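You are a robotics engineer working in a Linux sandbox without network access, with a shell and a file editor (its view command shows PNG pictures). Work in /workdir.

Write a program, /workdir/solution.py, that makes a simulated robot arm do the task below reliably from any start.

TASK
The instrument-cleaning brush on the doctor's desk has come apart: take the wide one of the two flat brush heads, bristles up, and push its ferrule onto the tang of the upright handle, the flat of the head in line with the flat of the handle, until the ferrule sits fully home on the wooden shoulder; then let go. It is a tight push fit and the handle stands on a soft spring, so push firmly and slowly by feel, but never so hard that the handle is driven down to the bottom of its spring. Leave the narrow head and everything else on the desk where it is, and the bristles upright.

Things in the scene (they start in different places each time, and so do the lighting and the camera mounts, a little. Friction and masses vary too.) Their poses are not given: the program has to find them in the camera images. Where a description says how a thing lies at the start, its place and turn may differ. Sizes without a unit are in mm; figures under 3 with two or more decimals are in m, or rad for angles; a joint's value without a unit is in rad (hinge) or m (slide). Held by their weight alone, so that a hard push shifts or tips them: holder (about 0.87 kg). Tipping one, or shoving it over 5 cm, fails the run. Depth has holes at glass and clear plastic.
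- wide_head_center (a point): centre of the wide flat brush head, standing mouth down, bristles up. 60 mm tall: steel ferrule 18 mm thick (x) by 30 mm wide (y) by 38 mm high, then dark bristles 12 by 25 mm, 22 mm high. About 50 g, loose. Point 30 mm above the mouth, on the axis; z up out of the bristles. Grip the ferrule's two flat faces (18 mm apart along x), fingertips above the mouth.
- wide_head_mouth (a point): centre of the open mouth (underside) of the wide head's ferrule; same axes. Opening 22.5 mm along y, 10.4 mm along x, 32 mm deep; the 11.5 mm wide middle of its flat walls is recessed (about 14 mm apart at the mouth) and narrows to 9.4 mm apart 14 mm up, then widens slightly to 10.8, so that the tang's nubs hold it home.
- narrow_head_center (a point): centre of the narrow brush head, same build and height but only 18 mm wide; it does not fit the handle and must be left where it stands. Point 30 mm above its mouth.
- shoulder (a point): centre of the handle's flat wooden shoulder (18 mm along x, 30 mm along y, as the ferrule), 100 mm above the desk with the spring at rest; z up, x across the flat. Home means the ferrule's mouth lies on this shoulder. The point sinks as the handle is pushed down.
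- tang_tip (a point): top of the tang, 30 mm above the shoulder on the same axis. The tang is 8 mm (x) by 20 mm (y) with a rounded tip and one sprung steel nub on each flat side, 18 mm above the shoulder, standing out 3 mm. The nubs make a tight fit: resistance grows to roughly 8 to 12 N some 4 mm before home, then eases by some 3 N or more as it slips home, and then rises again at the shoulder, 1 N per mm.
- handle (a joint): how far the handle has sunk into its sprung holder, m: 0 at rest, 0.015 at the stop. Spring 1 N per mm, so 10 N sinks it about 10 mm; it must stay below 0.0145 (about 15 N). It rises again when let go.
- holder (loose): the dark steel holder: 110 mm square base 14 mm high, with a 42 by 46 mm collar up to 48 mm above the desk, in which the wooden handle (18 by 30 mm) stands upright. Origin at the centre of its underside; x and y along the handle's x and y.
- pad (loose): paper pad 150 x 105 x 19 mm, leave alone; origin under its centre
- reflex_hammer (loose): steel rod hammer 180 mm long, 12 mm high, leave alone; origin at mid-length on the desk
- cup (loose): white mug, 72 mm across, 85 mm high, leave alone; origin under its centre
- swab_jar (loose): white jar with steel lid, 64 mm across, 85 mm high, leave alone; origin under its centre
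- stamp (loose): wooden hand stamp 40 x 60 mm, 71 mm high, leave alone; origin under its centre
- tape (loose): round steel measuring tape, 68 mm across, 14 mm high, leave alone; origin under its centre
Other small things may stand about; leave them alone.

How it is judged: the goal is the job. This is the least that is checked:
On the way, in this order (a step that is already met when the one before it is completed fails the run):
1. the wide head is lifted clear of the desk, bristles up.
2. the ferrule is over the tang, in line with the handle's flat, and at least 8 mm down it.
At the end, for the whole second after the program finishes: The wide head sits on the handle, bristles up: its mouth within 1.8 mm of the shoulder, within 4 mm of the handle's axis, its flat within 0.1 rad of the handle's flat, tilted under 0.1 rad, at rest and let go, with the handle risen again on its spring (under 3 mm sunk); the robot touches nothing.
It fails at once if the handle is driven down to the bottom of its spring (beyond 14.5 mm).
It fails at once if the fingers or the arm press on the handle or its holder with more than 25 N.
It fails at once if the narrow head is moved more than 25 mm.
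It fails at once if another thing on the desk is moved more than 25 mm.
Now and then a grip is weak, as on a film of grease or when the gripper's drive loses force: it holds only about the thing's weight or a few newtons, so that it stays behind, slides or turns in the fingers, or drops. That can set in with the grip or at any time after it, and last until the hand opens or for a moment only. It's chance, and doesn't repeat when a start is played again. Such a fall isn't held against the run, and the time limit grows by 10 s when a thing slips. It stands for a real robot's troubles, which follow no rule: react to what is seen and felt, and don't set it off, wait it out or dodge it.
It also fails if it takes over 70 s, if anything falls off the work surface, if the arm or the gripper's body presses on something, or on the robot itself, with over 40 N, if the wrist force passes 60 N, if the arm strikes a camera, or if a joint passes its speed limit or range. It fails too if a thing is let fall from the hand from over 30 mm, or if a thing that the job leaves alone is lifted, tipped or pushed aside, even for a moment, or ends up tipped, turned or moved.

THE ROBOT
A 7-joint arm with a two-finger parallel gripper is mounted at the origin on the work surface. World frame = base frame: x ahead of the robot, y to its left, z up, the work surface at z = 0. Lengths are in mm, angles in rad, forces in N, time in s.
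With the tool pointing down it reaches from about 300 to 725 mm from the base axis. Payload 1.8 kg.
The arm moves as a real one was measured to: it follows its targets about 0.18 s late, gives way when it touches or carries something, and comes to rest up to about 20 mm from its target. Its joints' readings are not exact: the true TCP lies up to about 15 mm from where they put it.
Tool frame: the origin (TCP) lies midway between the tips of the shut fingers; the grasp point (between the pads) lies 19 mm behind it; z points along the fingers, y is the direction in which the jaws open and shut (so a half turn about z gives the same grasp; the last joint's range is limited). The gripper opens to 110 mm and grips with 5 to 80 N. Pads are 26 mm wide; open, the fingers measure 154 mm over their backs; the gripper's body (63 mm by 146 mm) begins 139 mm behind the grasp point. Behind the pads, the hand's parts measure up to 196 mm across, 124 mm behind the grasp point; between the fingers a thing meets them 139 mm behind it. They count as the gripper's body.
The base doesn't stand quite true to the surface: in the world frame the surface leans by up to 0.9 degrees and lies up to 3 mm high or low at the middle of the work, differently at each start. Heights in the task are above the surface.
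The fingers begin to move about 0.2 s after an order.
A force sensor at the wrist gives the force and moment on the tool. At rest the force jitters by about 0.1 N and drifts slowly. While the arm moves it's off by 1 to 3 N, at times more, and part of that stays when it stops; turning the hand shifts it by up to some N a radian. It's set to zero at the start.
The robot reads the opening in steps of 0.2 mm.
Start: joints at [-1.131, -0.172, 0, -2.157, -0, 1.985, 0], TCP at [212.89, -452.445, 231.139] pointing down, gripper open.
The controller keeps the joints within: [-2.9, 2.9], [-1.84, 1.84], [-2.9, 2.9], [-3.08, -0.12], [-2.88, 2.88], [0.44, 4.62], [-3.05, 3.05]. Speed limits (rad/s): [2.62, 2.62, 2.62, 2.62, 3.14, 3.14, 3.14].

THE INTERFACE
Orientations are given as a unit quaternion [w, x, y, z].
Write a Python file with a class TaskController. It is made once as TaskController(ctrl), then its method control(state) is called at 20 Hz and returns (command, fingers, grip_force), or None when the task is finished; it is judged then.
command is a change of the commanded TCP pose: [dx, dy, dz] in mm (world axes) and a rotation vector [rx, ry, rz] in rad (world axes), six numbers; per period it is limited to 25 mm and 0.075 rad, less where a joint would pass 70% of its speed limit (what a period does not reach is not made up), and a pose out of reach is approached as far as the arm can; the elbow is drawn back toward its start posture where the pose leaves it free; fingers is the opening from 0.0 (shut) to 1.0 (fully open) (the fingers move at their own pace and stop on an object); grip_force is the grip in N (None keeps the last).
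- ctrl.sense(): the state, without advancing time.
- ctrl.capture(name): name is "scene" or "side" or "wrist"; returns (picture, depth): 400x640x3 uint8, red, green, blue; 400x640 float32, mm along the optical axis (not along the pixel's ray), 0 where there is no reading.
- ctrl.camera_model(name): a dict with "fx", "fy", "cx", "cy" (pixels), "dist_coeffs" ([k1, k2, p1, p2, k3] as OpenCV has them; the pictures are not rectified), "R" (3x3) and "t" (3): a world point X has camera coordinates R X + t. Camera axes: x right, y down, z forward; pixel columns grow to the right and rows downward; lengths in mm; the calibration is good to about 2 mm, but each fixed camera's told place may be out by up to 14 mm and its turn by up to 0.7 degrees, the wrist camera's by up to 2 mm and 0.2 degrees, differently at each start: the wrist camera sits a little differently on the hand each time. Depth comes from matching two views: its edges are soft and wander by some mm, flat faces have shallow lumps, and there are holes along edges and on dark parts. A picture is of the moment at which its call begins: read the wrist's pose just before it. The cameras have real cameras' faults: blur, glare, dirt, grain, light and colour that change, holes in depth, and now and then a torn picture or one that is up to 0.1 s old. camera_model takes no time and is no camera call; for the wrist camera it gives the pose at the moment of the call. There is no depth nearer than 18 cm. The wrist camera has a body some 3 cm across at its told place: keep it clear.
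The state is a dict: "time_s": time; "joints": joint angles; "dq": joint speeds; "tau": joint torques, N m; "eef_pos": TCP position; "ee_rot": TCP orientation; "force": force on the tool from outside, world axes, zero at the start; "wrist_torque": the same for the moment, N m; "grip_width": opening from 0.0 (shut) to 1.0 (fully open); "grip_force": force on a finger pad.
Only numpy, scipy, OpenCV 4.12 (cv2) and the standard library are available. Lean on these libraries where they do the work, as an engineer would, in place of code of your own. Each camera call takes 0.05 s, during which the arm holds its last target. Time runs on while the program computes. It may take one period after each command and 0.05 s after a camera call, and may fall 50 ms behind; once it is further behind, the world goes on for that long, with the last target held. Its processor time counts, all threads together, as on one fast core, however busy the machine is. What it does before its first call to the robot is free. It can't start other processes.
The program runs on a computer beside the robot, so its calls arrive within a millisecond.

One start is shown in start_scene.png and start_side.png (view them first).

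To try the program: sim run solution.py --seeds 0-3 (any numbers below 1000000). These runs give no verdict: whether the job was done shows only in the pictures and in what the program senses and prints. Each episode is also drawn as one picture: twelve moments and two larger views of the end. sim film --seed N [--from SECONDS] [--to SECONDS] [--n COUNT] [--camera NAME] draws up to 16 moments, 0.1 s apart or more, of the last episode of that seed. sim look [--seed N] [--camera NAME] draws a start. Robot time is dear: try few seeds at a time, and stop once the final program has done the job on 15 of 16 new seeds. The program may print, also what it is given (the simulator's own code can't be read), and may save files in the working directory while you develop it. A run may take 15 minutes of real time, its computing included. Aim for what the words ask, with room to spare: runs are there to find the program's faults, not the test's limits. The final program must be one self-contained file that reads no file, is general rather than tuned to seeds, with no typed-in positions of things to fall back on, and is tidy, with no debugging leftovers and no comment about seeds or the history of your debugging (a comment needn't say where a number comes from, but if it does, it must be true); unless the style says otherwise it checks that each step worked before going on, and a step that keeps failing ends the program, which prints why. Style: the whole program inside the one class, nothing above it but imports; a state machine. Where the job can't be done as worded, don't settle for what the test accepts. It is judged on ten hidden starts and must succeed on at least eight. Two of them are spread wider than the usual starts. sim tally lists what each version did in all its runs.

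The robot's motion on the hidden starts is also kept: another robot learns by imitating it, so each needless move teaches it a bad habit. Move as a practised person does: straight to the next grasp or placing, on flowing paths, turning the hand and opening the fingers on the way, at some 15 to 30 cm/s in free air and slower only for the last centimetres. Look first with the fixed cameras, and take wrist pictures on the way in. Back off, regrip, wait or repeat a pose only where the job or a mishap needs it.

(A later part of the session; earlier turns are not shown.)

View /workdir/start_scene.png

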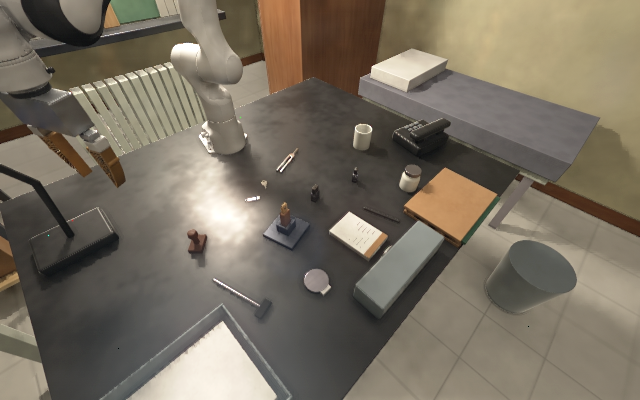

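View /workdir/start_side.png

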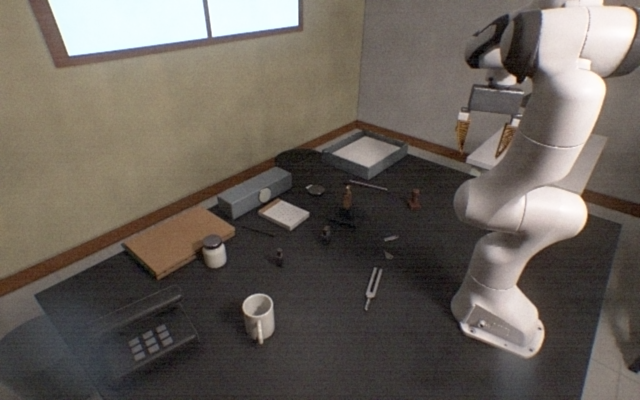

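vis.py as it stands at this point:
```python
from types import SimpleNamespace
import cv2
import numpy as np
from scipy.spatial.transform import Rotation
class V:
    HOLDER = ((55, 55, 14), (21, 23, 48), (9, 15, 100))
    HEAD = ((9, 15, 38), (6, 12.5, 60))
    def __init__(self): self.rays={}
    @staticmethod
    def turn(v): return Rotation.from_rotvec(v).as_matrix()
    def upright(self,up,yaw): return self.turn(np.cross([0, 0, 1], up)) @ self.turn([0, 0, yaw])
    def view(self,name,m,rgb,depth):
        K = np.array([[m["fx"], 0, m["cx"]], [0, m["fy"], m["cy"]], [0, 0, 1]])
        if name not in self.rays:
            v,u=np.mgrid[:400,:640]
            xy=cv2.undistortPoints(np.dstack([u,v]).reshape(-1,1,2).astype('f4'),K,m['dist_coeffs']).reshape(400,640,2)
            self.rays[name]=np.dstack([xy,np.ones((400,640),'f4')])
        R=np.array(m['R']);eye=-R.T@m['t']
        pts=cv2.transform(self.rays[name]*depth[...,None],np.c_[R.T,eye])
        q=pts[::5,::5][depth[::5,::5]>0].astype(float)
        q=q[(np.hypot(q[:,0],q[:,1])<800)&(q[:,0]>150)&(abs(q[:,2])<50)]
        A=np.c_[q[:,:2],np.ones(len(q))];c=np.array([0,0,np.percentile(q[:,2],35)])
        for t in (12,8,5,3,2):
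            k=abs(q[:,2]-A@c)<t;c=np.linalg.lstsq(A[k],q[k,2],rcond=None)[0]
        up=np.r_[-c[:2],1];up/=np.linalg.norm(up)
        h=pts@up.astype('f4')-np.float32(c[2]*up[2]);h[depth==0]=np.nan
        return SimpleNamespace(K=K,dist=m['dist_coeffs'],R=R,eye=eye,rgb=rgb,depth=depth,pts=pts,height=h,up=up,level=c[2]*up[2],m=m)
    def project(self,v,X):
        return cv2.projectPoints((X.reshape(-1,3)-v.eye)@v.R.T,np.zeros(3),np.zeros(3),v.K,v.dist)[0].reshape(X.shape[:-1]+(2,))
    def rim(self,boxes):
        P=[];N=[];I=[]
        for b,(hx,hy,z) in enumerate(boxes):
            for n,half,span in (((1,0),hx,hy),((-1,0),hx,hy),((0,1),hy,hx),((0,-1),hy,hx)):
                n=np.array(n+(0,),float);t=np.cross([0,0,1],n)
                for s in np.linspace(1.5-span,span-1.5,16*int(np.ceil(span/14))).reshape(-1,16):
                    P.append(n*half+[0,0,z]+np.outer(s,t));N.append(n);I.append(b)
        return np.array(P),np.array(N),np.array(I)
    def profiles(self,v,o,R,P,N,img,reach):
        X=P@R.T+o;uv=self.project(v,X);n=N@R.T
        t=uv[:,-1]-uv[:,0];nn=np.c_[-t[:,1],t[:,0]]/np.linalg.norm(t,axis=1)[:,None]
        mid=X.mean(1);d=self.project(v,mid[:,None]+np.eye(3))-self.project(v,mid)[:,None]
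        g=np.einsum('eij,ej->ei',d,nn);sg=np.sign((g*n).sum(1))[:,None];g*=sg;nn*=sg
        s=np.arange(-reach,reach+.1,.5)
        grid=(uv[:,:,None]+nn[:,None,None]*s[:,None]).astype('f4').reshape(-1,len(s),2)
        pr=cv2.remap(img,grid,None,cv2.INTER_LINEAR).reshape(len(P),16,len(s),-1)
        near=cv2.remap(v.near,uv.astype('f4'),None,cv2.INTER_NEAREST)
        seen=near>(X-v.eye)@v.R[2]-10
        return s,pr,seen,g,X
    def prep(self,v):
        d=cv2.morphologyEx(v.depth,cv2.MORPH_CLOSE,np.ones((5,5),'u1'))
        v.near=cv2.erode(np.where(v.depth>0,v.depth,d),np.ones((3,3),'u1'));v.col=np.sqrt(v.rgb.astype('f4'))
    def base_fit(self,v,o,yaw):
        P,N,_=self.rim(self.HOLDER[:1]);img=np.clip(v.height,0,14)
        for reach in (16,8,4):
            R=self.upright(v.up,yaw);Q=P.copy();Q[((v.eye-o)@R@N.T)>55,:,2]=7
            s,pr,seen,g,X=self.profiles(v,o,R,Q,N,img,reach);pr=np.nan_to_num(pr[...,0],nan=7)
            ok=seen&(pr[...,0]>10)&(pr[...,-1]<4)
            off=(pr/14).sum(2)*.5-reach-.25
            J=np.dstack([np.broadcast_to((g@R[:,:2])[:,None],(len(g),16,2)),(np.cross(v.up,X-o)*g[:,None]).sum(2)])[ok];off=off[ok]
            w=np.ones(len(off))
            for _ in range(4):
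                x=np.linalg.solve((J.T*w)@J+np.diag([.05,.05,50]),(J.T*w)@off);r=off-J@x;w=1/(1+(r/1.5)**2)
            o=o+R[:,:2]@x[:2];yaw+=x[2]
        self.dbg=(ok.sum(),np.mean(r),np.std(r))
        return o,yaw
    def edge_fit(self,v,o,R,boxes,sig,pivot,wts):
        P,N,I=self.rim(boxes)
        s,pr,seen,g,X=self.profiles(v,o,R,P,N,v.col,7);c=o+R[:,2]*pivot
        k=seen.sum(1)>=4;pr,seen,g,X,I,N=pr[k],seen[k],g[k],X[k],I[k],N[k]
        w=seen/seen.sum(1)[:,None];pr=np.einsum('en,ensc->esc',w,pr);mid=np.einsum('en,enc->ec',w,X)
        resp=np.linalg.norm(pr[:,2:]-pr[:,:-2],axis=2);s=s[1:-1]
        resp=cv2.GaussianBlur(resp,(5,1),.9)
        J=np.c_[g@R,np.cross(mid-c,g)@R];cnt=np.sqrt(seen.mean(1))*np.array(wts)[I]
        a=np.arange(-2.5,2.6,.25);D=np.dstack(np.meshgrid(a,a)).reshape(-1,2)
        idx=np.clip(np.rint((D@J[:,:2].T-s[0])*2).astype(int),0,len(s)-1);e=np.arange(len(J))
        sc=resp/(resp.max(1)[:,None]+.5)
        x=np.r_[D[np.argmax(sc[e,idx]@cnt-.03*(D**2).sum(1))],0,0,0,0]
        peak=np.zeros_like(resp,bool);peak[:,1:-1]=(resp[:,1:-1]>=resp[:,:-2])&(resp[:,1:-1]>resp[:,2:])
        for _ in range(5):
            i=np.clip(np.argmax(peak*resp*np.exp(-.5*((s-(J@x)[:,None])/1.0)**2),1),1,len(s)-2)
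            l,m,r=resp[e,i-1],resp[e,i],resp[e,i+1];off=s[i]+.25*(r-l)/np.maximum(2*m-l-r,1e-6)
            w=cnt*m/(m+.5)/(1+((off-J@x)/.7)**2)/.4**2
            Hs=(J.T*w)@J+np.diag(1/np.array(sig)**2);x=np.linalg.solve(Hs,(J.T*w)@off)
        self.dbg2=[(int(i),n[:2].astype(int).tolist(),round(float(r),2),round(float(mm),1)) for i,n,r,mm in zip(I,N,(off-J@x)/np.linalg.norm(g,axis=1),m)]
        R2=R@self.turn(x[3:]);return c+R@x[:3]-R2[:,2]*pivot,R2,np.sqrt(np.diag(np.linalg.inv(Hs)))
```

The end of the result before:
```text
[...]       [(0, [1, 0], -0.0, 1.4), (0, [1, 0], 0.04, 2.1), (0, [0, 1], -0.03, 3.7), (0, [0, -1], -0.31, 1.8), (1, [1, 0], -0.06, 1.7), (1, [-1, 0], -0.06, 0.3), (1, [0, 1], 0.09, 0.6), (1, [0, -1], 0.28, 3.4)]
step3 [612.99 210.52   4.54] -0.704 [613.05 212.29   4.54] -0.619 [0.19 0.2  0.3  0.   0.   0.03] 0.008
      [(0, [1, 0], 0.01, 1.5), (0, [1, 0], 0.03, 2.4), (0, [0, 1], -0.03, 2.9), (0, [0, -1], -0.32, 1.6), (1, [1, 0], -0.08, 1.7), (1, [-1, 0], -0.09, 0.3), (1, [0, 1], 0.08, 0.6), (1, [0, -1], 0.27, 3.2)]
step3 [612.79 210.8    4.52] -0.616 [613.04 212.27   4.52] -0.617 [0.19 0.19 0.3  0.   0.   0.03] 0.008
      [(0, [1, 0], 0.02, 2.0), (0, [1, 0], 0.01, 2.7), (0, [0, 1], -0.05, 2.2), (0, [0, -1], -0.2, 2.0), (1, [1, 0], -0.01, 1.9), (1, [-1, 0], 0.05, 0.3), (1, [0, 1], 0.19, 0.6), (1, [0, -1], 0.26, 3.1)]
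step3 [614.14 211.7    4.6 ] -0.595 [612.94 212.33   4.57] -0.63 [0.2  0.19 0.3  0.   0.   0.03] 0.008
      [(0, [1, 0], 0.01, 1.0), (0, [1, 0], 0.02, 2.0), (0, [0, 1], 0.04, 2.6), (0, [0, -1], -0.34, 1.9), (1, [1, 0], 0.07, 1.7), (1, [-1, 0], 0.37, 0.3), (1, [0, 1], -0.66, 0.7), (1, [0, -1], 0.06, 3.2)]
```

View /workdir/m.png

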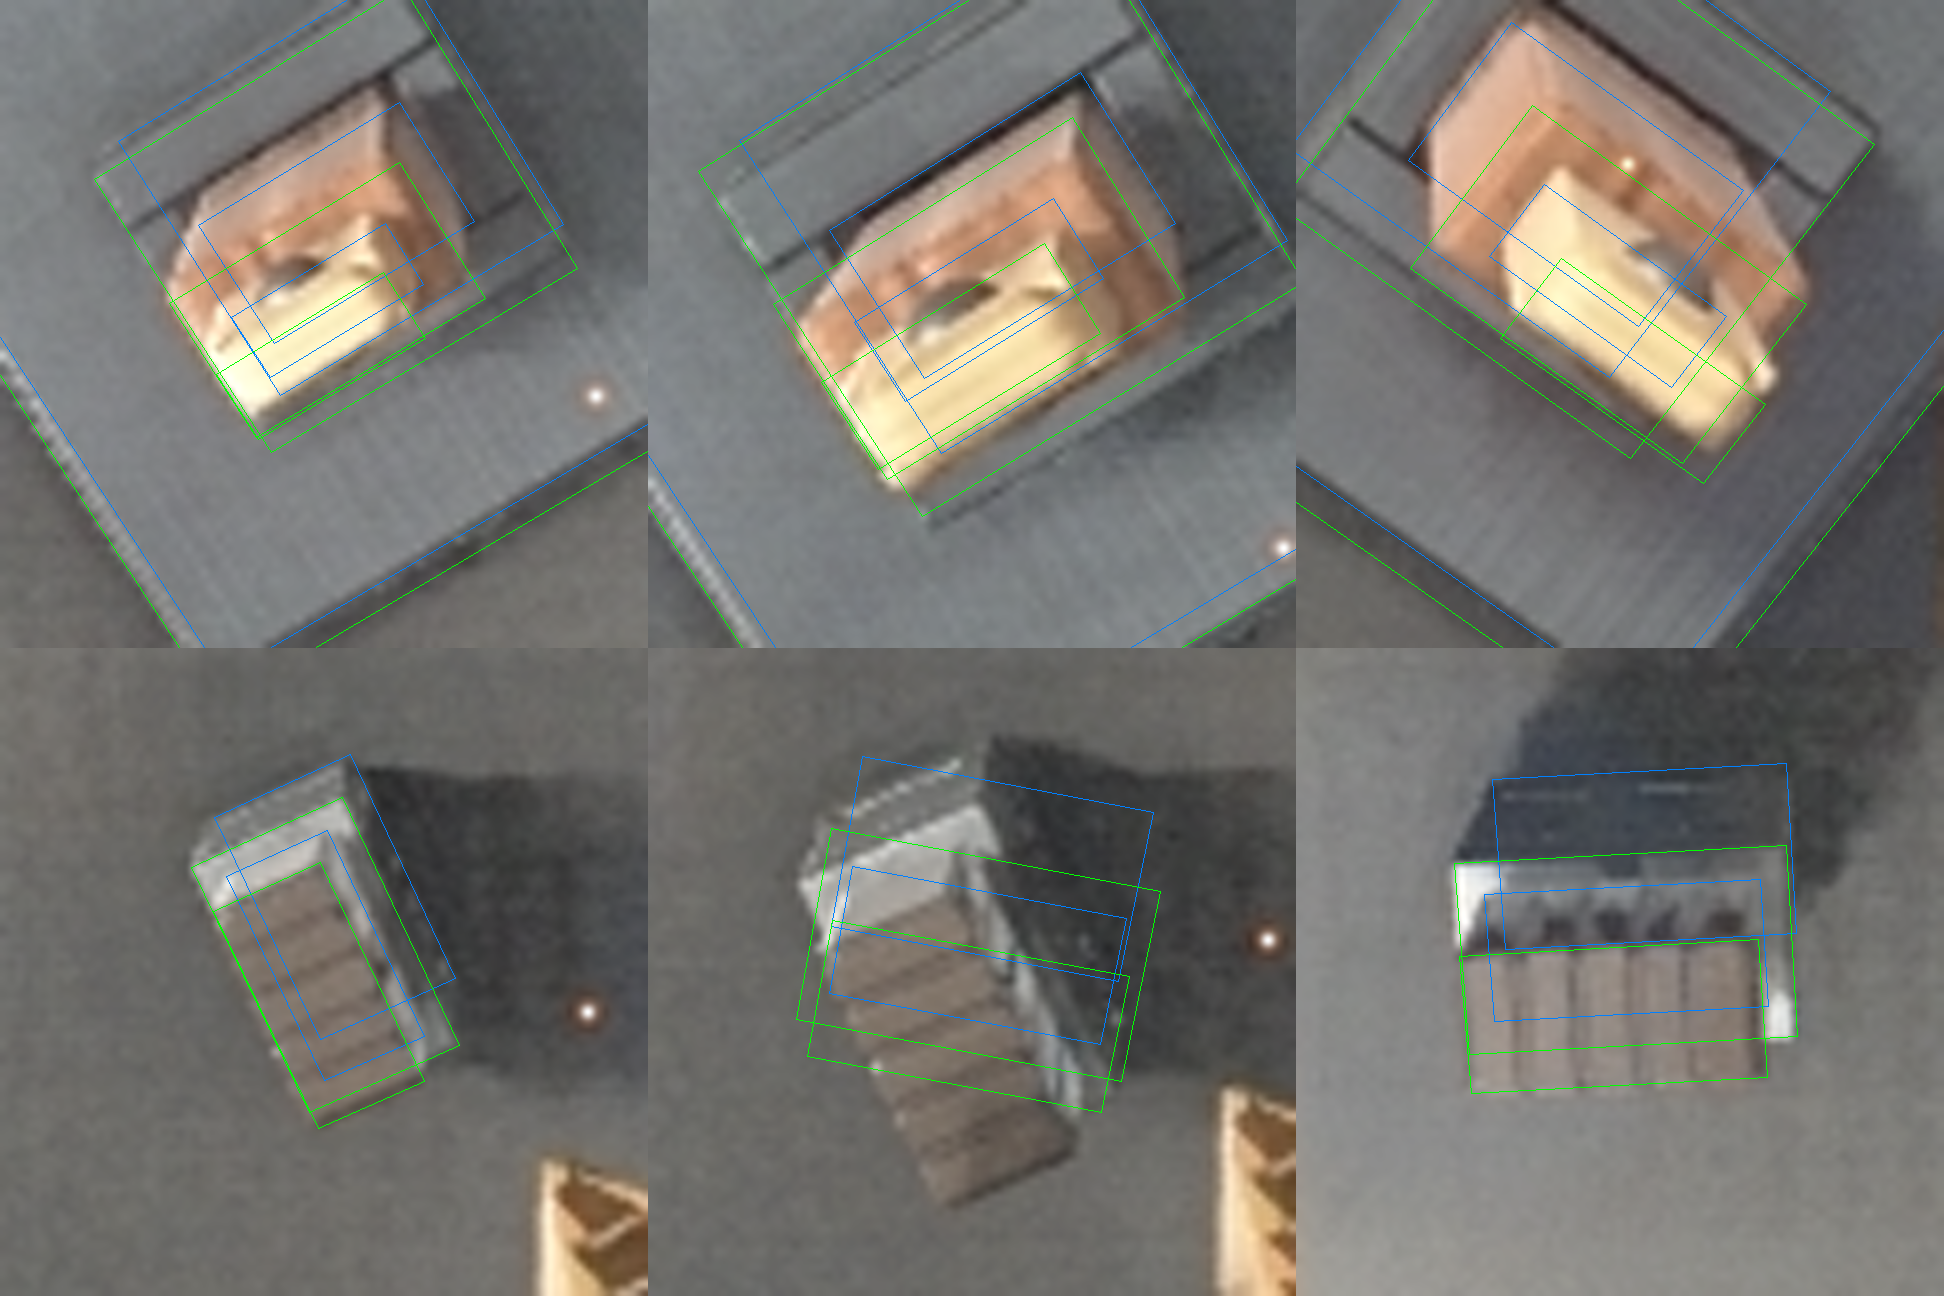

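```bash
cd /workdir; cat > solution.py <<'E'
from types import SimpleNamespace

import cv2
import numpy as np
from scipy.spatial.transform import Rotation


class TaskController:
    """Pushes the wide brush head onto the tang of the sprung handle."""

    DT = 0.05
    LEAD = 0.125
    STROKE = 110.0
    HEAD = ((15, 9, 38), (12.5, 6, 60))
    SHOULDER, TIP = 100.0, 130.0
    GRASP_HEIGHT = 14.0
    OPENING = 44.0
    GRIP = 50.0

    LINKS = ((0, 333, 0), (0, 0, -1), (0, 316, 1), (82.5, 0, 1), (-82.5, 384, -1), (0, 0, 1), (88, 0, 1))
    JOINT_K = np.array([45, 32, 60, 22, 25, 36, 14.0])
    JOINT_D = np.array([5.5, 5, 6, 4.3, 4.5, 4.2, 1.8])
    FRICTION = np.array([0.8, 0.75, 0.8, 0.7, 0.75, 0.8, 0.55])
    TOOL_K = np.repeat([200.0, 16.0], 3)
    TOOL_D = np.repeat([18.0, 2.4], 3)
    TOOL_M = np.repeat([5.0, 0.0], 3)

    def __init__(self, ctrl):
        self.ctrl = ctrl
        self.rays = {}
        self.state, self.memo = "survey", None
        self.opening = self.STROKE
        self.origin = None
        self.moves = []
        self.integral = np.zeros(6)
        self.load = np.zeros(3)
        self.next_picture = 0.0
        self.holder = self.head = self.held = None

    def control(self, state):
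        self.read(state)
        if self.origin is None:
            self.origin = np.r_[self.pos, 0, 0, self.heading(self.rot), 0]
            self.sent = (self.pos.copy(), self.rot.copy())
        while self.state != "done":
            fresh = self.memo is None
            if fresh:
                self.memo = SimpleNamespace(start=self.now)
            following = getattr(self, self.state)(self.memo, fresh)
            if following is None:
                return self.servo(), self.opening / self.STROKE, self.GRIP
            self.state, self.memo = following, None
        return None

    def read(self, state):
        self.now = state["time_s"]
        self.joints = np.array(state["joints"])
        self.pos = np.array(state["eef_pos"])
        self.rot = Rotation.from_quat(state["ee_rot"], scalar_first=True).as_matrix() * [1, -1, -1]
        self.force = np.array(state["force"])
        self.moment = np.array(state["wrist_torque"])
        self.width = state["grip_width"] * self.STROKE
        self.jacobian = self.arm_jacobian()
        self.speed = 1000 * np.linalg.norm(self.jacobian[:3] @ state["dq"])

    def give_up(self, why):
        print("Giving up:", why)
        return "done"

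    # ---- states
    def survey(self, m, fresh):
        views = [self.picture(name) for name in ("scene", "side")]
        things = [thing for view in views for thing in self.things(view)]
        self.note(things)
        handles = [t for t in things if 98 < t.top < 140 and t.size < 90 and t.crown < 40]
        heads = [t for t in things if 45 < t.top < 66 and t.size < 50]
        handle = max(handles, key=lambda t: t.top)
        self.holder = SimpleNamespace(pos=handle.foot, up=np.array([0, 0, 1.0]), yaw=None, fixes=[])
        self.candidates = []
        for t in heads:
            twin = [c for c in self.candidates if np.linalg.norm(c.pos - t.foot) < 40]
            if twin:
                twin[0].areas.append(t.area)
                twin[0].pos = (twin[0].pos + t.foot) / 2
            else:
                self.candidates.append(SimpleNamespace(pos=t.foot, areas=[t.area], lengths=[], yaw=None, up=np.array([0, 0, 1.0]), fixes=[]))
        self.candidates.sort(key=lambda c: (-len(c.areas), -np.mean(c.areas)))
        self.obstacles = np.vstack([t.cloud for t in things])
        return "reach"

    def reach(self, m, fresh):
        if fresh:
            m.aim = None
        if not fresh and self.picture_due(0.3):
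            view = self.picture("wrist")
            self.see_holder(view)
            for c in self.candidates:
                self.see_head(view, c)
        score = lambda c: -abs(np.median(c.lengths) - 24) if c.lengths else -5.0
        self.head = head = max(self.candidates, key=score)
        known = score(head) > -5
        yaw = self.grasp_yaw(head) if known else self.goal()[5] if m.aim else self.azimuth(head.pos) - 0.8
        goal = self.pose(head.pos + 100 * head.up, head.up, yaw)
        if m.aim != (id(head), known):
            m.aim = (id(head), known)
            self.route(goal)
        else:
            self.nudge(goal)
        if known:
            self.opening = self.OPENING
            ahead = self.plan(self.now + 0.35)
            if np.linalg.norm((ahead - goal)[:2]) < 12 and abs(ahead[5] - goal[5]) < 0.15:
                return "descend"
        if self.now - m.start > 8:
            return self.give_up("no wide head")

    def descend(self, m, fresh):
        head = self.head
        if self.picture_due(0.2) and self.pos[2] - head.pos[2] > self.GRASP_HEIGHT + 4:
            self.see_head(self.picture("wrist"), head)
        goal = self.pose(head.pos + self.GRASP_HEIGHT * head.up, head.up, self.nearest(head.yaw, self.goal()[5]))
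        if fresh:
            self.glide(goal, 1.2)
        self.nudge(goal, 0.4)
        if np.linalg.norm(self.pos - goal[:3]) < 4:
            return "grip"
        if self.now - m.start > 5:
            return self.give_up("cannot reach")

    def grip(self, m, fresh):
        self.opening = 0.0
        if fresh:
            m.width = self.width
            m.seen = False
        if not m.seen and self.now - m.start > 0.09:
            m.seen = True
            self.see_head(self.picture("wrist"), self.head)
        still = abs(self.width - m.width) < 0.25
        m.width = self.width
        if still and self.width < 21:
            self.held = SimpleNamespace(pos=self.rot.T @ (self.head.pos - self.pos), pitch=0.0)
            self.note("held", self.held, self.width)
            return "carry"
        if self.now - m.start > 3:
            return self.give_up("cannot grip")

    def over_handle(self, height):
        h = self.holder
        yaw = self.nearest(h.yaw, self.goal()[5])
        rot = self.axes(h.up, yaw, -self.held.pitch)
        return self.pose(h.pos + height * h.up - rot @ self.held.pos, h.up, yaw, -self.held.pitch)

    def mouth(self):
        h = self.holder
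        return (self.pos + self.rot @ self.held.pos - h.pos) @ self.axes(h.up, self.nearest(h.yaw, self.goal()[5]))

    def carry(self, m, fresh):
        if not fresh and self.picture_due(0.25):
            view = self.picture("wrist")
            self.see_held(view)
            self.see_holder(view)
        goal = self.over_handle(self.TIP + 25)
        if fresh:
            self.route(goal, below=self.GRASP_HEIGHT)
        self.nudge(goal)
        if np.linalg.norm((self.plan(self.now + 0.3) - goal)[:2]) < 8:
            return "align"

    def align(self, m, fresh):
        if self.picture_due(0.15):
            view = self.picture("wrist")
            self.see_held(view)
            self.see_holder(view)
        goal = self.over_handle(self.TIP + 5)
        if fresh:
            self.glide(goal, 1.0)
        self.nudge(goal, 0.3)
        mouth = self.mouth()
        if mouth[2] < self.TIP + 9 and np.hypot(*mouth[:2]) < 0.8:
            return "push"
        if self.now - m.start > 5:
            return self.give_up("cannot align")

    def push(self, m, fresh):
        if fresh:
            m.zero = self.force.copy()
            m.last = self.now
            m.peak = 0
        if self.picture_due(0.4):
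            self.picture("wrist")
        force = self.force - m.zero
        mouth = self.mouth()
        self.load += 0.4 * (np.array([0, 0, max(force[2], 0)]) - self.load)
        step = np.zeros(7)
        step[:3] = -self.holder.up * np.clip(3 * (13.5 - force[2]), 2, 15)
        step[:2] += 1.0 * np.sign(force[:2]) * np.maximum(abs(force[:2]) - 1, 0)
        self.glide(self.goal() + step * (self.now - m.last), self.DT, ramp=0)
        m.last = self.now
        self.note("push", mouth.round(1), force.round(1), self.moment.round(3), round(mouth[2] - 100 + force[2], 1), self.width)
        if force[2] > 12.3 or mouth[2] < 86 or (mouth[2] > 120 and force[2] > 5):
            self.zero = m.zero
            return "release"

    def release(self, m, fresh):
        force = self.force - self.zero
        self.load *= 0.8
        self.note("rel", self.mouth().round(1), force.round(1))
        if fresh:
            goal = self.goal()
            goal[2] += force[2] - 2
            self.glide(goal, 0.6)
        if self.now - m.start > 0.3:
            self.opening = self.OPENING
        if self.width > 28:
            return "withdraw"

    def withdraw(self, m, fresh):
        self.load *= 0.5
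        if fresh:
            self.glide(self.goal() + [0, 0, 75, 0, 0, 0, 0], 0.9)
        if self.now - m.start > 1.0:
            self.picture("wrist")
            return "done"

    def note(self, *a):
        pass

    # ---- geometry
    @staticmethod
    def turn(vector):
        return Rotation.from_rotvec(vector).as_matrix()

    @staticmethod
    def heading(rot):
        return np.arctan2(rot[1, 0], rot[0, 0])

    @staticmethod
    def azimuth(point):
        return np.arctan2(point[1], point[0])

    @staticmethod
    def nearest(angle, near, period=np.pi):
        return near + (angle - near + period / 2) % period - period / 2

    def axes(self, up, yaw, pitch=0.0):
        return self.turn([-up[1], up[0], 0]) @ self.turn([0, 0, yaw]) @ self.turn([0, pitch, 0])

    @staticmethod
    def pose(point, up, yaw, pitch=0.0):
        return np.r_[point, up[:2], yaw, pitch]

    def grasp_yaw(self, head):
        now = self.plan(self.now)[5]

        def cost(yaw):
            then = yaw if self.holder.yaw is None else self.nearest(self.holder.yaw, yaw)
            twist = max(abs(yaw - self.azimuth(head.pos)), abs(then - self.azimuth(self.holder.pos)))
            return abs(yaw - now) + abs(yaw - self.goal()[5]) + 20 * max(twist - 2.4, 0)
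        return min(self.nearest(head.yaw, 0) + np.pi * np.array([-1, 0, 1]), key=cost)

    # ---- motion
    def plan(self, time):
        pose = self.origin.copy()
        for start, span, ramp, change in self.moves:
            t = min(max(time - start, 0.0), span)
            if ramp:
                a, b = min(t / ramp, 1.0), max(t - span + ramp, 0.0) / ramp
                t = ramp * (a ** 3 - a ** 4 / 2 - b ** 3 + b ** 4 / 2) + max(t - ramp, 0.0)
            pose += change * (t / (span - ramp))
        return pose

    def goal(self):
        return self.origin + sum(move[3] for move in self.moves)

    def glide(self, goal, span, delay=0.0, ramp=0.6):
        change = goal - self.goal()
        if change.any():
            self.moves.append((self.now + self.LEAD - self.DT + delay, span, min(ramp, span / 2), change))

    def nudge(self, goal, span=0.5):
        change = goal - self.goal()
        size = np.linalg.norm(change[:3]) + 150 * np.linalg.norm(change[3:])
        if size > 0.05:
            self.glide(goal, max(span, 0.14 * np.sqrt(size)))

    @staticmethod
    def duration(distance, turn=0.0):
        cruise = max(distance / 290, turn / 1.1, 0.05)
        return cruise + min(0.6, np.sqrt(0.6 * cruise)) if cruise > 0.6 else 2 * np.sqrt(0.6 * cruise)

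    def route(self, goal, below=0.0):
        self.moves = [move for move in self.moves if move[0] < self.now + self.LEAD]
        kept, start = list(self.moves), self.goal()
        change = goal - start
        across = self.duration(np.linalg.norm(change[:2]), np.abs(change[5:]).max())
        across = max([across] + [move[0] + move[1] - self.now - self.LEAD for move in kept])
        vertical = self.duration(abs(change[2]))
        lift = np.eye(7)[2] * change[2]
        for wait in np.arange(0, 1.5, 0.1):
            self.moves = list(kept)
            if change[2] > 0:
                self.glide(start + lift, vertical)
                self.glide(goal, across, 0.3 + wait)
            else:
                self.glide(goal - lift, across)
                vertical = max(vertical, 0.6 * across)
                self.glide(goal, vertical, max(across - vertical, 0) + wait)
            if self.path_clear(below, start):
                break

    def path_clear(self, below, start):
        end = max(move[0] + move[1] for move in self.moves)
        path = np.array([self.plan(t)[:3] for t in np.arange(self.now, end, 0.1)])
        points = self.obstacles[np.linalg.norm(self.obstacles[:, :2] - self.head.pos[:2], axis=1) > 40]
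        gap = np.linalg.norm(points[:, None, :2] - path[:, :2], axis=2)
        above = path[:, 2] - self.head.pos[2] - below - points[:, 2:]
        return not np.any((gap < 55) & (above < 15) & (np.linalg.norm(path[:, :2] - start[:2], axis=1) > 8))

    def arm_jacobian(self):
        frame, axes, origins = np.eye(4), [], []
        for (a, d, quarter), q in zip(self.LINKS, self.joints):
            c, s, ca, sa = np.cos(q), np.sin(q), 1 - abs(quarter), quarter
            frame = frame @ [[c, -s, 0, a], [s * ca, c * ca, -sa, -sa * d], [s * sa, c * sa, ca, ca * d], [0, 0, 0, 1]]
            axes.append(frame[:3, 2])
            origins.append(frame[:3, 3])
        return np.vstack([np.cross(axes, self.pos - origins).T / 1000, np.transpose(axes)])

    @staticmethod
    def twist(to, start):
        return np.r_[(to[0] - start[0]) / 1000, Rotation.from_matrix(to[1] @ start[1].T).as_rotvec()]

    def servo(self):
        while self.moves and self.moves[0][0] + self.moves[0][1] < self.now - self.DT:
            self.origin = self.origin + self.moves.pop(0)[3]
        times = self.now + np.array([0, self.LEAD - 2 * self.DT, self.LEAD - self.DT, self.LEAD])
        due, before, last, ahead = [(p[:3], self.axes(p[3:5], *p[5:])) for p in map(self.plan, times)]
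        error = self.twist(due, (self.pos, self.rot))
        velocity = self.twist(ahead, last) / self.DT
        acceleration = (velocity - self.twist(last, before) / self.DT) / self.DT
        J = self.jacobian
        inverse = np.linalg.pinv(J)
        elbow = -0.75 * self.joints[2] * (np.eye(7) - inverse @ J)[2]
        torque = self.FRICTION * np.clip((inverse @ (velocity + 4 * error) + elbow) / 0.006, -1, 1)
        torque += self.JOINT_D * (inverse @ velocity) + 0.15 * inverse @ acceleration
        torque += J.T @ (self.TOOL_D * velocity + self.TOOL_M * acceleration) - 0.7 * J[:3].T @ self.load
        stiffness = np.diag(self.JOINT_K) + J.T @ (self.TOOL_K[:, None] * J)
        limit = np.repeat([0.002, 0.01], 3)
        self.integral += 2 * self.DT * np.clip(error, -limit, limit) / (1 + (np.linalg.norm(velocity[:3]) / 0.06) ** 2)
        offset = J @ np.linalg.solve(stiffness, torque) + 0.6 * error + self.integral
        step = self.twist((ahead[0] + 1000 * offset[:3], self.turn(offset[3:]) @ ahead[1]), self.sent)
        step /= max(1, np.linalg.norm(step[:3]) / 0.0245, np.linalg.norm(step[3:]) / 0.074, np.abs(inverse @ step).max() / 0.085)
        step[:3] *= 1000
        self.sent = (self.sent[0] + step[:3], self.turn(step[3:]) @ self.sent[1])
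        self.error = error
        return step

    # ---- vision
    def picture_due(self, period):
        if self.now < self.next_picture:
            return False
        self.next_picture = self.now + period - 0.01
        return True

    def picture(self, name):
        self.read(self.ctrl.sense())
        model = self.ctrl.camera_model(name)
        view = self.develop(name, model, *self.ctrl.capture(name))
        self.read(self.ctrl.sense())
        return view

    def develop(self, name, model, rgb, depth):
        K = np.array([[model["fx"], 0, model["cx"]], [0, model["fy"], model["cy"]], [0, 0, 1]])
        dist, rot = np.array(model["dist_coeffs"]), np.array(model["R"])
        if name not in self.rays:
            v, u = np.indices(depth.shape, np.float32)
            xy = cv2.undistortPoints(np.dstack([u, v]).reshape(-1, 1, 2), K, dist)
            self.rays[name] = np.dstack([xy.reshape(*depth.shape, 2), np.ones_like(u)])
        eye = -rot.T @ model["t"]
        points = cv2.transform(self.rays[name] * depth[..., None], np.c_[rot.T, eye])
        desk = points[::5, ::5][depth[::5, ::5] > 0].astype(float)
        desk = desk[(np.hypot(desk[:, 0], desk[:, 1]) < 800) & (desk[:, 0] > 150) & (abs(desk[:, 2]) < 60)]
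        basis = np.c_[desk[:, :2], np.ones(len(desk))]
        plane = np.array([0, 0, np.percentile(desk[:, 2], 35)])
        for band in (12, 8, 5, 3, 2):
            on = abs(desk[:, 2] - basis @ plane) < band
            plane = np.linalg.lstsq(basis[on], desk[on, 2], rcond=None)[0]
        up = np.r_[-plane[:2], 1] / np.hypot(np.hypot(*plane[:2]), 1)
        level = plane[2] * up[2]
        if name != "wrist":
            points = (eye + (points - eye) * (eye @ up) / (eye @ up - level)).astype(np.float32)
            level = 0.0
        height = points @ up.astype(np.float32) - np.float32(level)
        height[depth == 0] = np.nan
        filled = np.where(depth > 0, depth, cv2.morphologyEx(depth, cv2.MORPH_CLOSE, np.ones((5, 5))))
        return SimpleNamespace(K=K, dist=dist, rot=rot, eye=eye, rgb=rgb, depth=depth, points=points, height=height,
                               up=up, level=level, near=cv2.erode(filled, np.ones((3, 3))),
                               time=self.now, speed=self.speed, hand=(self.pos, self.rot))

    def things(self, view):
        radius = np.hypot(view.points[..., 0], view.points[..., 1])
        mask = (view.height > 25) & (view.height < 150) & (radius > 250) & (radius < 850) & (view.points[..., 0] > 150)
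        points, heights = view.points[mask], view.height[mask]
        areas = (view.depth[mask] / view.K[0, 0]) ** 2
        cells = ((points[:, :2] + 900) // 6).astype(int)
        grid = np.zeros((300, 300), np.uint8)
        grid[tuple(cells.T)] = 1
        labels = cv2.connectedComponents(cv2.dilate(grid, np.ones((2, 2))))[1][tuple(cells.T)]
        found = []
        for label in np.flatnonzero(np.bincount(labels) >= 8):
            p, h = points[labels == label], heights[labels == label]
            top = np.sort(h)[-2]
            crown = p[h > top - 20]
            span = lambda q: np.ptp(np.percentile(q[:, :2], [5, 95], axis=0), axis=0).max()
            foot = np.r_[np.median(crown[:, :2], axis=0), np.median(p[:, 2] - h)]
            found.append(SimpleNamespace(foot=foot, top=top, size=span(p), crown=span(crown),
                                         area=areas[labels == label].sum(), cloud=np.c_[p[:, :2], h][np.argsort(-h)[::max(1, len(h) // 60)]]))
        return found

    def project(self, view, points):
        local = (points.reshape(-1, 3) - view.eye) @ view.rot.T
        pixels = cv2.projectPoints(local, np.zeros(3), np.zeros(3), view.K, view.dist)[0]
        return pixels.reshape(points.shape[:-1] + (2,))

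    def flat_top(self, view, near, radius, low, high):
        mask = (view.height > low) & (view.height < high)
        mask[mask] = np.linalg.norm(view.points[mask][:, :2] - near[:2], axis=1) < radius
        mask = cv2.morphologyEx(cv2.morphologyEx(mask.astype(np.uint8), cv2.MORPH_CLOSE, np.ones((3, 3))), cv2.MORPH_OPEN, np.ones((3, 3)))
        count, labels, stats, _ = cv2.connectedComponentsWithStats(mask)
        if count < 2:
            return None
        blob = (labels == 1 + np.argmax(stats[1:, cv2.CC_STAT_AREA])).astype(np.uint8)
        inside = (blob > 0) & (view.height > low) & (view.height < high)
        if inside.sum() < 25:
            return None
        feet = view.points[inside] - np.outer(view.height[inside], view.up)
        spread, directions = np.linalg.eigh(np.cov(feet[:, :2].T))
        ring = cv2.dilate(blob, np.ones((9, 9))) > 0
        whole = not (ring[[0, -1]].any() or ring[:, [0, -1]].any()) and np.mean(view.near[ring] < np.median(view.depth[inside]) - 35) < 0.04
        return SimpleNamespace(pos=feet.mean(0).astype(float), yaw=self.azimuth(directions[:, 1]), size=np.sqrt(12 * spread[::-1]),
                               top=np.median(view.height[inside]), whole=whole)

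    @staticmethod
    def rims(boxes):
        points, normals = [], []
        for hx, hy, z in boxes:
            for normal, half, span in (((1, 0, 0), hx, hy), ((-1, 0, 0), hx, hy), ((0, 1, 0), hy, hx), ((0, -1, 0), hy, hx)):
                along = np.linspace(1.5 - span, span - 1.5, 16 * int(np.ceil(span / 14)))
                for piece in along.reshape(-1, 16):
                    points.append(np.multiply(normal, half) + [0, 0, z] + np.outer(piece, (-normal[1], normal[0], 0)))
                    normals.append(normal)
        return np.array(points), np.array(normals, float)

    def profiles(self, view, image, points, normals, reach):
        pixels = self.project(view, points)
        along = pixels[:, -1] - pixels[:, 0]
        across = along[:, ::-1] * [-1, 1] / np.linalg.norm(along, axis=1)[:, None]
        middle = points.mean(1)[:, None]
        gain = np.einsum("eij,ej->ei", self.project(view, middle + np.eye(3)) - self.project(view, middle), across)
        outward = np.sign((gain * normals).sum(1))[:, None]
        steps = np.arange(-reach, reach + 0.1, 0.5)
        grid = pixels[:, :, None] + (across * outward)[:, None, None] * steps[:, None]
        samples = cv2.remap(image, grid.astype(np.float32).reshape(-1, len(steps), 2), None, cv2.INTER_LINEAR)
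        seen = cv2.remap(view.near, pixels.astype(np.float32), None, cv2.INTER_NEAREST) > (points - view.eye) @ view.rot[2] - 10
        return steps, samples.reshape(*grid.shape[:3], -1), seen, gain * outward

    def fit_base(self, view, pos, yaw):
        rim, normals = self.rims([(55, 55, 14)])
        image = np.clip(view.height, 0, 14) / 14
        pos = pos - view.up * (pos @ view.up - view.level)
        for reach in (20, 10, 4):
            rot = self.axes(view.up, yaw)
            local = rim.copy()
            local[normals @ ((view.eye - pos) @ rot) > 55, :, 2] = 7
            points = local @ rot.T + pos
            _, samples, seen, gain = self.profiles(view, image, points, normals @ rot.T, reach)
            samples = np.nan_to_num(samples[..., 0], nan=0.5)
            good = seen & (samples[..., 0] > 0.7) & (samples[..., -1] < 0.3)
            counts = np.abs(normals[:, :2]).T @ good.sum(1)
            if counts.min() < 20:
                return None
            offsets = (samples.sum(2) / 2 - reach - 0.25)[good] + 0.55
            spin = (np.cross(view.up, points - pos) * gain[:, None]).sum(2)
            J = np.dstack([np.repeat((gain @ rot[:, :2])[:, None], 16, 1), spin])[good]
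            weight = np.ones(len(offsets))
            for _ in range(4):
                fix = np.linalg.solve((J.T * weight) @ J + np.diag([0.05, 0.05, 50]), (J.T * weight) @ offsets)
                weight = 1 / (1 + ((offsets - J @ fix) / 1.5) ** 2)
            pos, yaw = pos + rot[:, :2] @ fix[:2], yaw + fix[2]
        return (pos, yaw) if weight.mean() > 0.7 and good.sum() > 70 else None

    def fit_head(self, view, pos, rot, sigma):
        rim, normals = self.rims(self.HEAD)
        points = rim @ rot.T + pos
        steps, samples, seen, gain = self.profiles(view, np.sqrt(view.rgb, dtype=np.float32), points, normals @ rot.T, 7)
        usable = seen.sum(1) >= 4
        if usable.sum() < 3:
            return pos, rot
        points, samples, seen, gain = points[usable], samples[usable], seen[usable], gain[usable]
        share = seen / seen.sum(1)[:, None]
        profile = np.einsum("en,ensc->esc", share, samples)
        edge = cv2.GaussianBlur(np.linalg.norm(profile[:, 2:] - profile[:, :-2], axis=2), (5, 1), 0.9)
        steps, rows, trust = steps[1:-1], np.arange(len(edge)), np.sqrt(seen.mean(1))
        pivot = pos + 50 * rot[:, 2]
        J = np.c_[gain @ rot, np.cross(np.einsum("en,enc->ec", share, points) - pivot, gain) @ rot]
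        shifts = np.mgrid[-2:2.1:0.25, -2:2.1:0.25].reshape(2, -1).T
        index = np.clip(np.rint(2 * (shifts @ J[:, :2].T - steps[0])).astype(int), 0, len(steps) - 1)
        merit = (edge / (edge.max(1)[:, None] + 0.5))[rows, index] @ trust - 0.1 * (shifts ** 2).sum(1)
        fix = np.r_[shifts[np.argmax(merit)], np.zeros(4)]
        peaks = edge * (edge >= cv2.dilate(edge, np.ones((1, 3))))
        for _ in range(5):
            i = np.clip(np.argmax(peaks * np.exp(-0.5 * (steps - (J @ fix)[:, None]) ** 2), axis=1), 1, len(steps) - 2)
            left, top, right = edge[rows, i - 1], edge[rows, i], edge[rows, i + 1]
            offsets = steps[i] + np.clip(0.25 * (right - left) / np.maximum(2 * top - left - right, 1e-6), -0.5, 0.5)
            weight = 6 * trust * top / (top + 0.5) / (1 + ((offsets - J @ fix) / 0.7) ** 2)
            fix = np.linalg.solve((J.T * weight) @ J + np.diag(np.power(sigma, -2.0)), (J.T * weight) @ offsets)
        turned = rot @ self.turn(fix[3:])
        return pivot + rot @ fix[:3] - 50 * turned[:, 2], turned

    def remember(self, thing, view, pos, yaw):
        yaw = yaw if thing.yaw is None else self.nearest(yaw, thing.yaw)
        thing.fixes.append((view.time, view.speed, np.r_[pos, view.up, yaw]))
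        fixes = np.array([f[2] for f in thing.fixes[-3:]])
        best = np.median(fixes, axis=0) if len(fixes) == 3 else fixes[-1]
        thing.pos, thing.up, thing.yaw = best[:3], best[3:6], best[6]
        self.note("holder" if thing is self.holder else "head", round(view.speed), pos.round(1), view.up.round(4), round(yaw, 3))

    def see_holder(self, view):
        h = self.holder
        handle = self.flat_top(view, h.pos, 50, 90, 140) if not self.held or self.held and h.yaw is None else None
        if handle and handle.whole:
            fit = self.fit_base(view, handle.pos, handle.yaw if h.yaw is None else h.yaw)
        else:
            fit = None if h.yaw is None else self.fit_base(view, h.pos, h.yaw)
        if fit:
            self.remember(h, view, *fit)

    def see_head(self, view, head):
        top = self.flat_top(view, head.pos, 45, 53, 67)
        if top is None or not (top.whole or self.state in ("descend", "grip")):
            return
        head.lengths.append(top.size[0])
        self.note("top", top.size.round(1), top.top, top.pos.round(1), round(top.yaw, 2), top.whole)
        pos, rot = top.pos, self.axes(view.up, top.yaw)
        if top.size[0] > 19:
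            for _ in range(2):
                pos, rot = self.fit_head(view, pos, rot, [2, 2, 0.3, 0.002, 0.002, 0.08])
        self.remember(head, view, pos, self.heading(rot))

    def see_held(self, view):
        pos, rot = view.hand
        o, R = self.fit_head(view, pos + rot @ self.held.pos, rot, [2, 2, 0.3, 0.002, 0.002, 0.01])
        self.note("inhand", (rot.T @ (o - pos)).round(2))
E
cat > harness.py <<'E'

import pickle, os, time as _t
_Base = TaskController
class TaskController(_Base):
    def __init__(s, ctrl):
        super().__init__(ctrl); s.LOG=[]; s.PICS=[]; s.TXT=[]; s.prev=None; s.slow=0
    def note(s,*a): s.TXT.append('%.2f %s '%(s.now,s.state)+' '.join(str(x) for x in a))
    def develop(s,name,model,rgb,depth):
        s.PICS.append(dict(name=name,m=model,rgb=rgb,depth=depth,now=s.now,speed=s.speed,pos=s.pos,rot=s.rot,state=s.state,width=s.width,
            held=None if s.held is None else (s.held.pos.copy(),s.held.pitch),holder=None if s.holder is None else (s.holder.pos.copy(),s.holder.yaw)))
        return super().develop(name,model,rgb,depth)
    def control(s, st):
        t0=_t.process_time()
        try: r=super().control(st)
        except Exception:
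            import traceback; traceback.print_exc(); print(traceback.format_exc()); r=None
        s.slow=max(s.slow,_t.process_time()-t0) if s.now>1 else 0
        s.LOG.append((st,s.state,getattr(s,'error',None),s.sent,s.now,_t.process_time()-t0))
        if s.state!=s.prev: print('%s@%.2f'%(s.state,s.now),end=' '); s.prev=s.state
        if r is None or s.now>66:
            tag='%.0f'%(abs(s.PICS[0]['m']['t']).sum()*100%10000)
            print('\ntag',tag,'slowest %.3f'%s.slow)
            open('/workdir/data/r%s.txt'%tag,'w').write('\n'.join(s.TXT))
            pickle.dump((s.LOG,s.PICS),open('/workdir/data/r%s.pkl'%tag,'wb')); return None
        return r
E
cat solution.py harness.py > dev.py
cat > t0.py <<'E'
import pickle,numpy as np
from solution import TaskController as T
for k in (0,1):
    d=pickle.load(open(f'data/start_{k}.pkl','rb'))
    class C:
        def sense(s): return d['st']
        def camera_model(s,n): return d[n][0]
        def capture(s,n): return d[n][1:]
    c=T(C());c.note=lambda th:[print(t.foot.round(),round(t.top),round(t.size),round(t.crown),round(t.area)) for t in th]
    print(c.control(d['st']),c.candidates,c.moves)
E
python3 t0.py
```

```text
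[ 182. -611.   -5.] 44 164 164 10191
[ 376. -378.   -6.] 72 28 28 899
[439. 393.  -3.] 81 67 69 5137
[438. -98.  -5.] 121 43 17 2989
[593. 550.  -3.] 104 129 85 11990
[547.  73.  -6.] 55 22 20 558
[608. 216.  -5.] 59 19 18 680
[ 630. -469.  -10.] 59 158 171 12360
[668. 295.  -6.] 88 49 49 4005
[774. 269.  -7.] 39 139 139 5635
[834.  -9.  -9.] 74 262 253 6824
[ 365. -383.   -5.] 67 42 37 856
[ 431. -110.   -8.] 99 56 28 2389
[438. 396. -10.] 81 83 73 5900
[575. 565. -13.] 103 141 98 19658
[540.  69. -11.] 52 33 28 454
[601. 214. -12.] 60 39 23 1043
[ 646. -421.  -11.] 56 150 150 8507
[654. 305. -16.] 90 165 49 10986
[823.  21. -16.] 76 264 257 13215
(array([ 7.30236228e-01,  3.69335396e+00, -1.03708581e+00, -1.60978095e-02,
       -6.17712960e-03, -1.45324616e-03]), 1.0, 50.0) [namespace(pos=array([604.5854 , 214.77856,  -8.95279], dtype=float32), areas=[np.float64(680.2269051994231), np.float64(1043.0315911963924)], lengths=[], yaw=None, up=array([0., 0., 1.]), fixes=[]), namespace(pos=array([543.80676 ,  71.29559 ,  -8.096908], dtype=float32), areas=[np.float64(557.7607984249562), np.float64(453.5918410610245)], lengths=[], yaw=None, up=array([0., 0., 1.]), fixes=[])] [(0.075, np.float64(3.2654833973161064), 0.6, array([392.23718379, 666.0809396 ,   0.        ,   0.        ,
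         0.        ,   0.67234956,   0.        ])), (np.float64(1.3811933589264427), np.float64(1.9592900383896636), 0.6, array([ 0.00000000e+00, -5.68434189e-14, -1.39069574e+02,  0.00000000e+00,
        0.00000000e+00,  0.00000000e+00,  0.00000000e+00]))]
[ 160. -603.  -12.] 44 171 171 4961
[370. 452.   4.] 82 92 75 6025
[ 399. -396.  -10.] 71 36 23 981
[575. 571.   5.] 107 139 81 12105
[535. -87.  -6.] 129 45 19 2846
[532.  93.  -3.] 57 26 21 538
[575. 279.  -1.] 60 24 27 878
[ 607. -485.  -14.] 60 170 191 15272
[650. 387.   0.] 89 62 58 4509
[827.  -3.  -7.] 77 466 263 17213
[376. 437.   2.] 81 91 78 6086
[ 405. -376.   -9.] 63 23 23 541
[562. 577.   3.] 102 134 99 20352
[540. -82.  -6.] 115 47 23 3334
[545.  88.  -4.] 50 29 26 477
[575. 270.  -2.] 56 38 30 1037
[ 636. -413.  -12.] 57 186 192 11528
[642. 386.  -2.] 85 170 53 11676
[814.  51.  -7.] 74 261 255 15282
(array([ 5.64672461e-01,  3.67297785e+00, -1.04423190e+00, -1.59365663e-02,
       -6.47064806e-03, -6.36247831e-04]), 1.0, 50.0) [namespace(pos=array([575.01556  , 274.3012   ,  -1.3413162], dtype=float32), areas=[np.float64(878.2758820511493), np.float64(1036.8158986496996)], lengths=[], yaw=None, up=array([0., 0., 1.]), fixes=[]), namespace(pos=array([538.2803  ,  90.819214,  -3.797367], dtype=float32), areas=[np.float64(538.320021243326), np.float64(477.44692432663896)], lengths=[], yaw=None, up=array([0., 0., 1.]), fixes=[]), namespace(pos=array([ 405.34344 , -375.82687 ,   -9.173546], dtype=float32), areas=[np.float64(540.6872264443339)], lengths=[], yaw=None, up=array([0., 0., 1.]), fixes=[])] [(0.075, np.float64(3.3971805088467546), 0.6, array([362.66256499, 725.59814288,   0.        ,   0.        ,
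         0.        ,   0.7761135 ,   0.        ])), (np.float64(1.4338722035387017), np.float64(2.038308305308053), 0.6, array([ 0.00000000e+00, -5.68434189e-14, -1.31464532e+02,  0.00000000e+00,
        0.00000000e+00,  0.00000000e+00,  0.00000000e+00]))]
```

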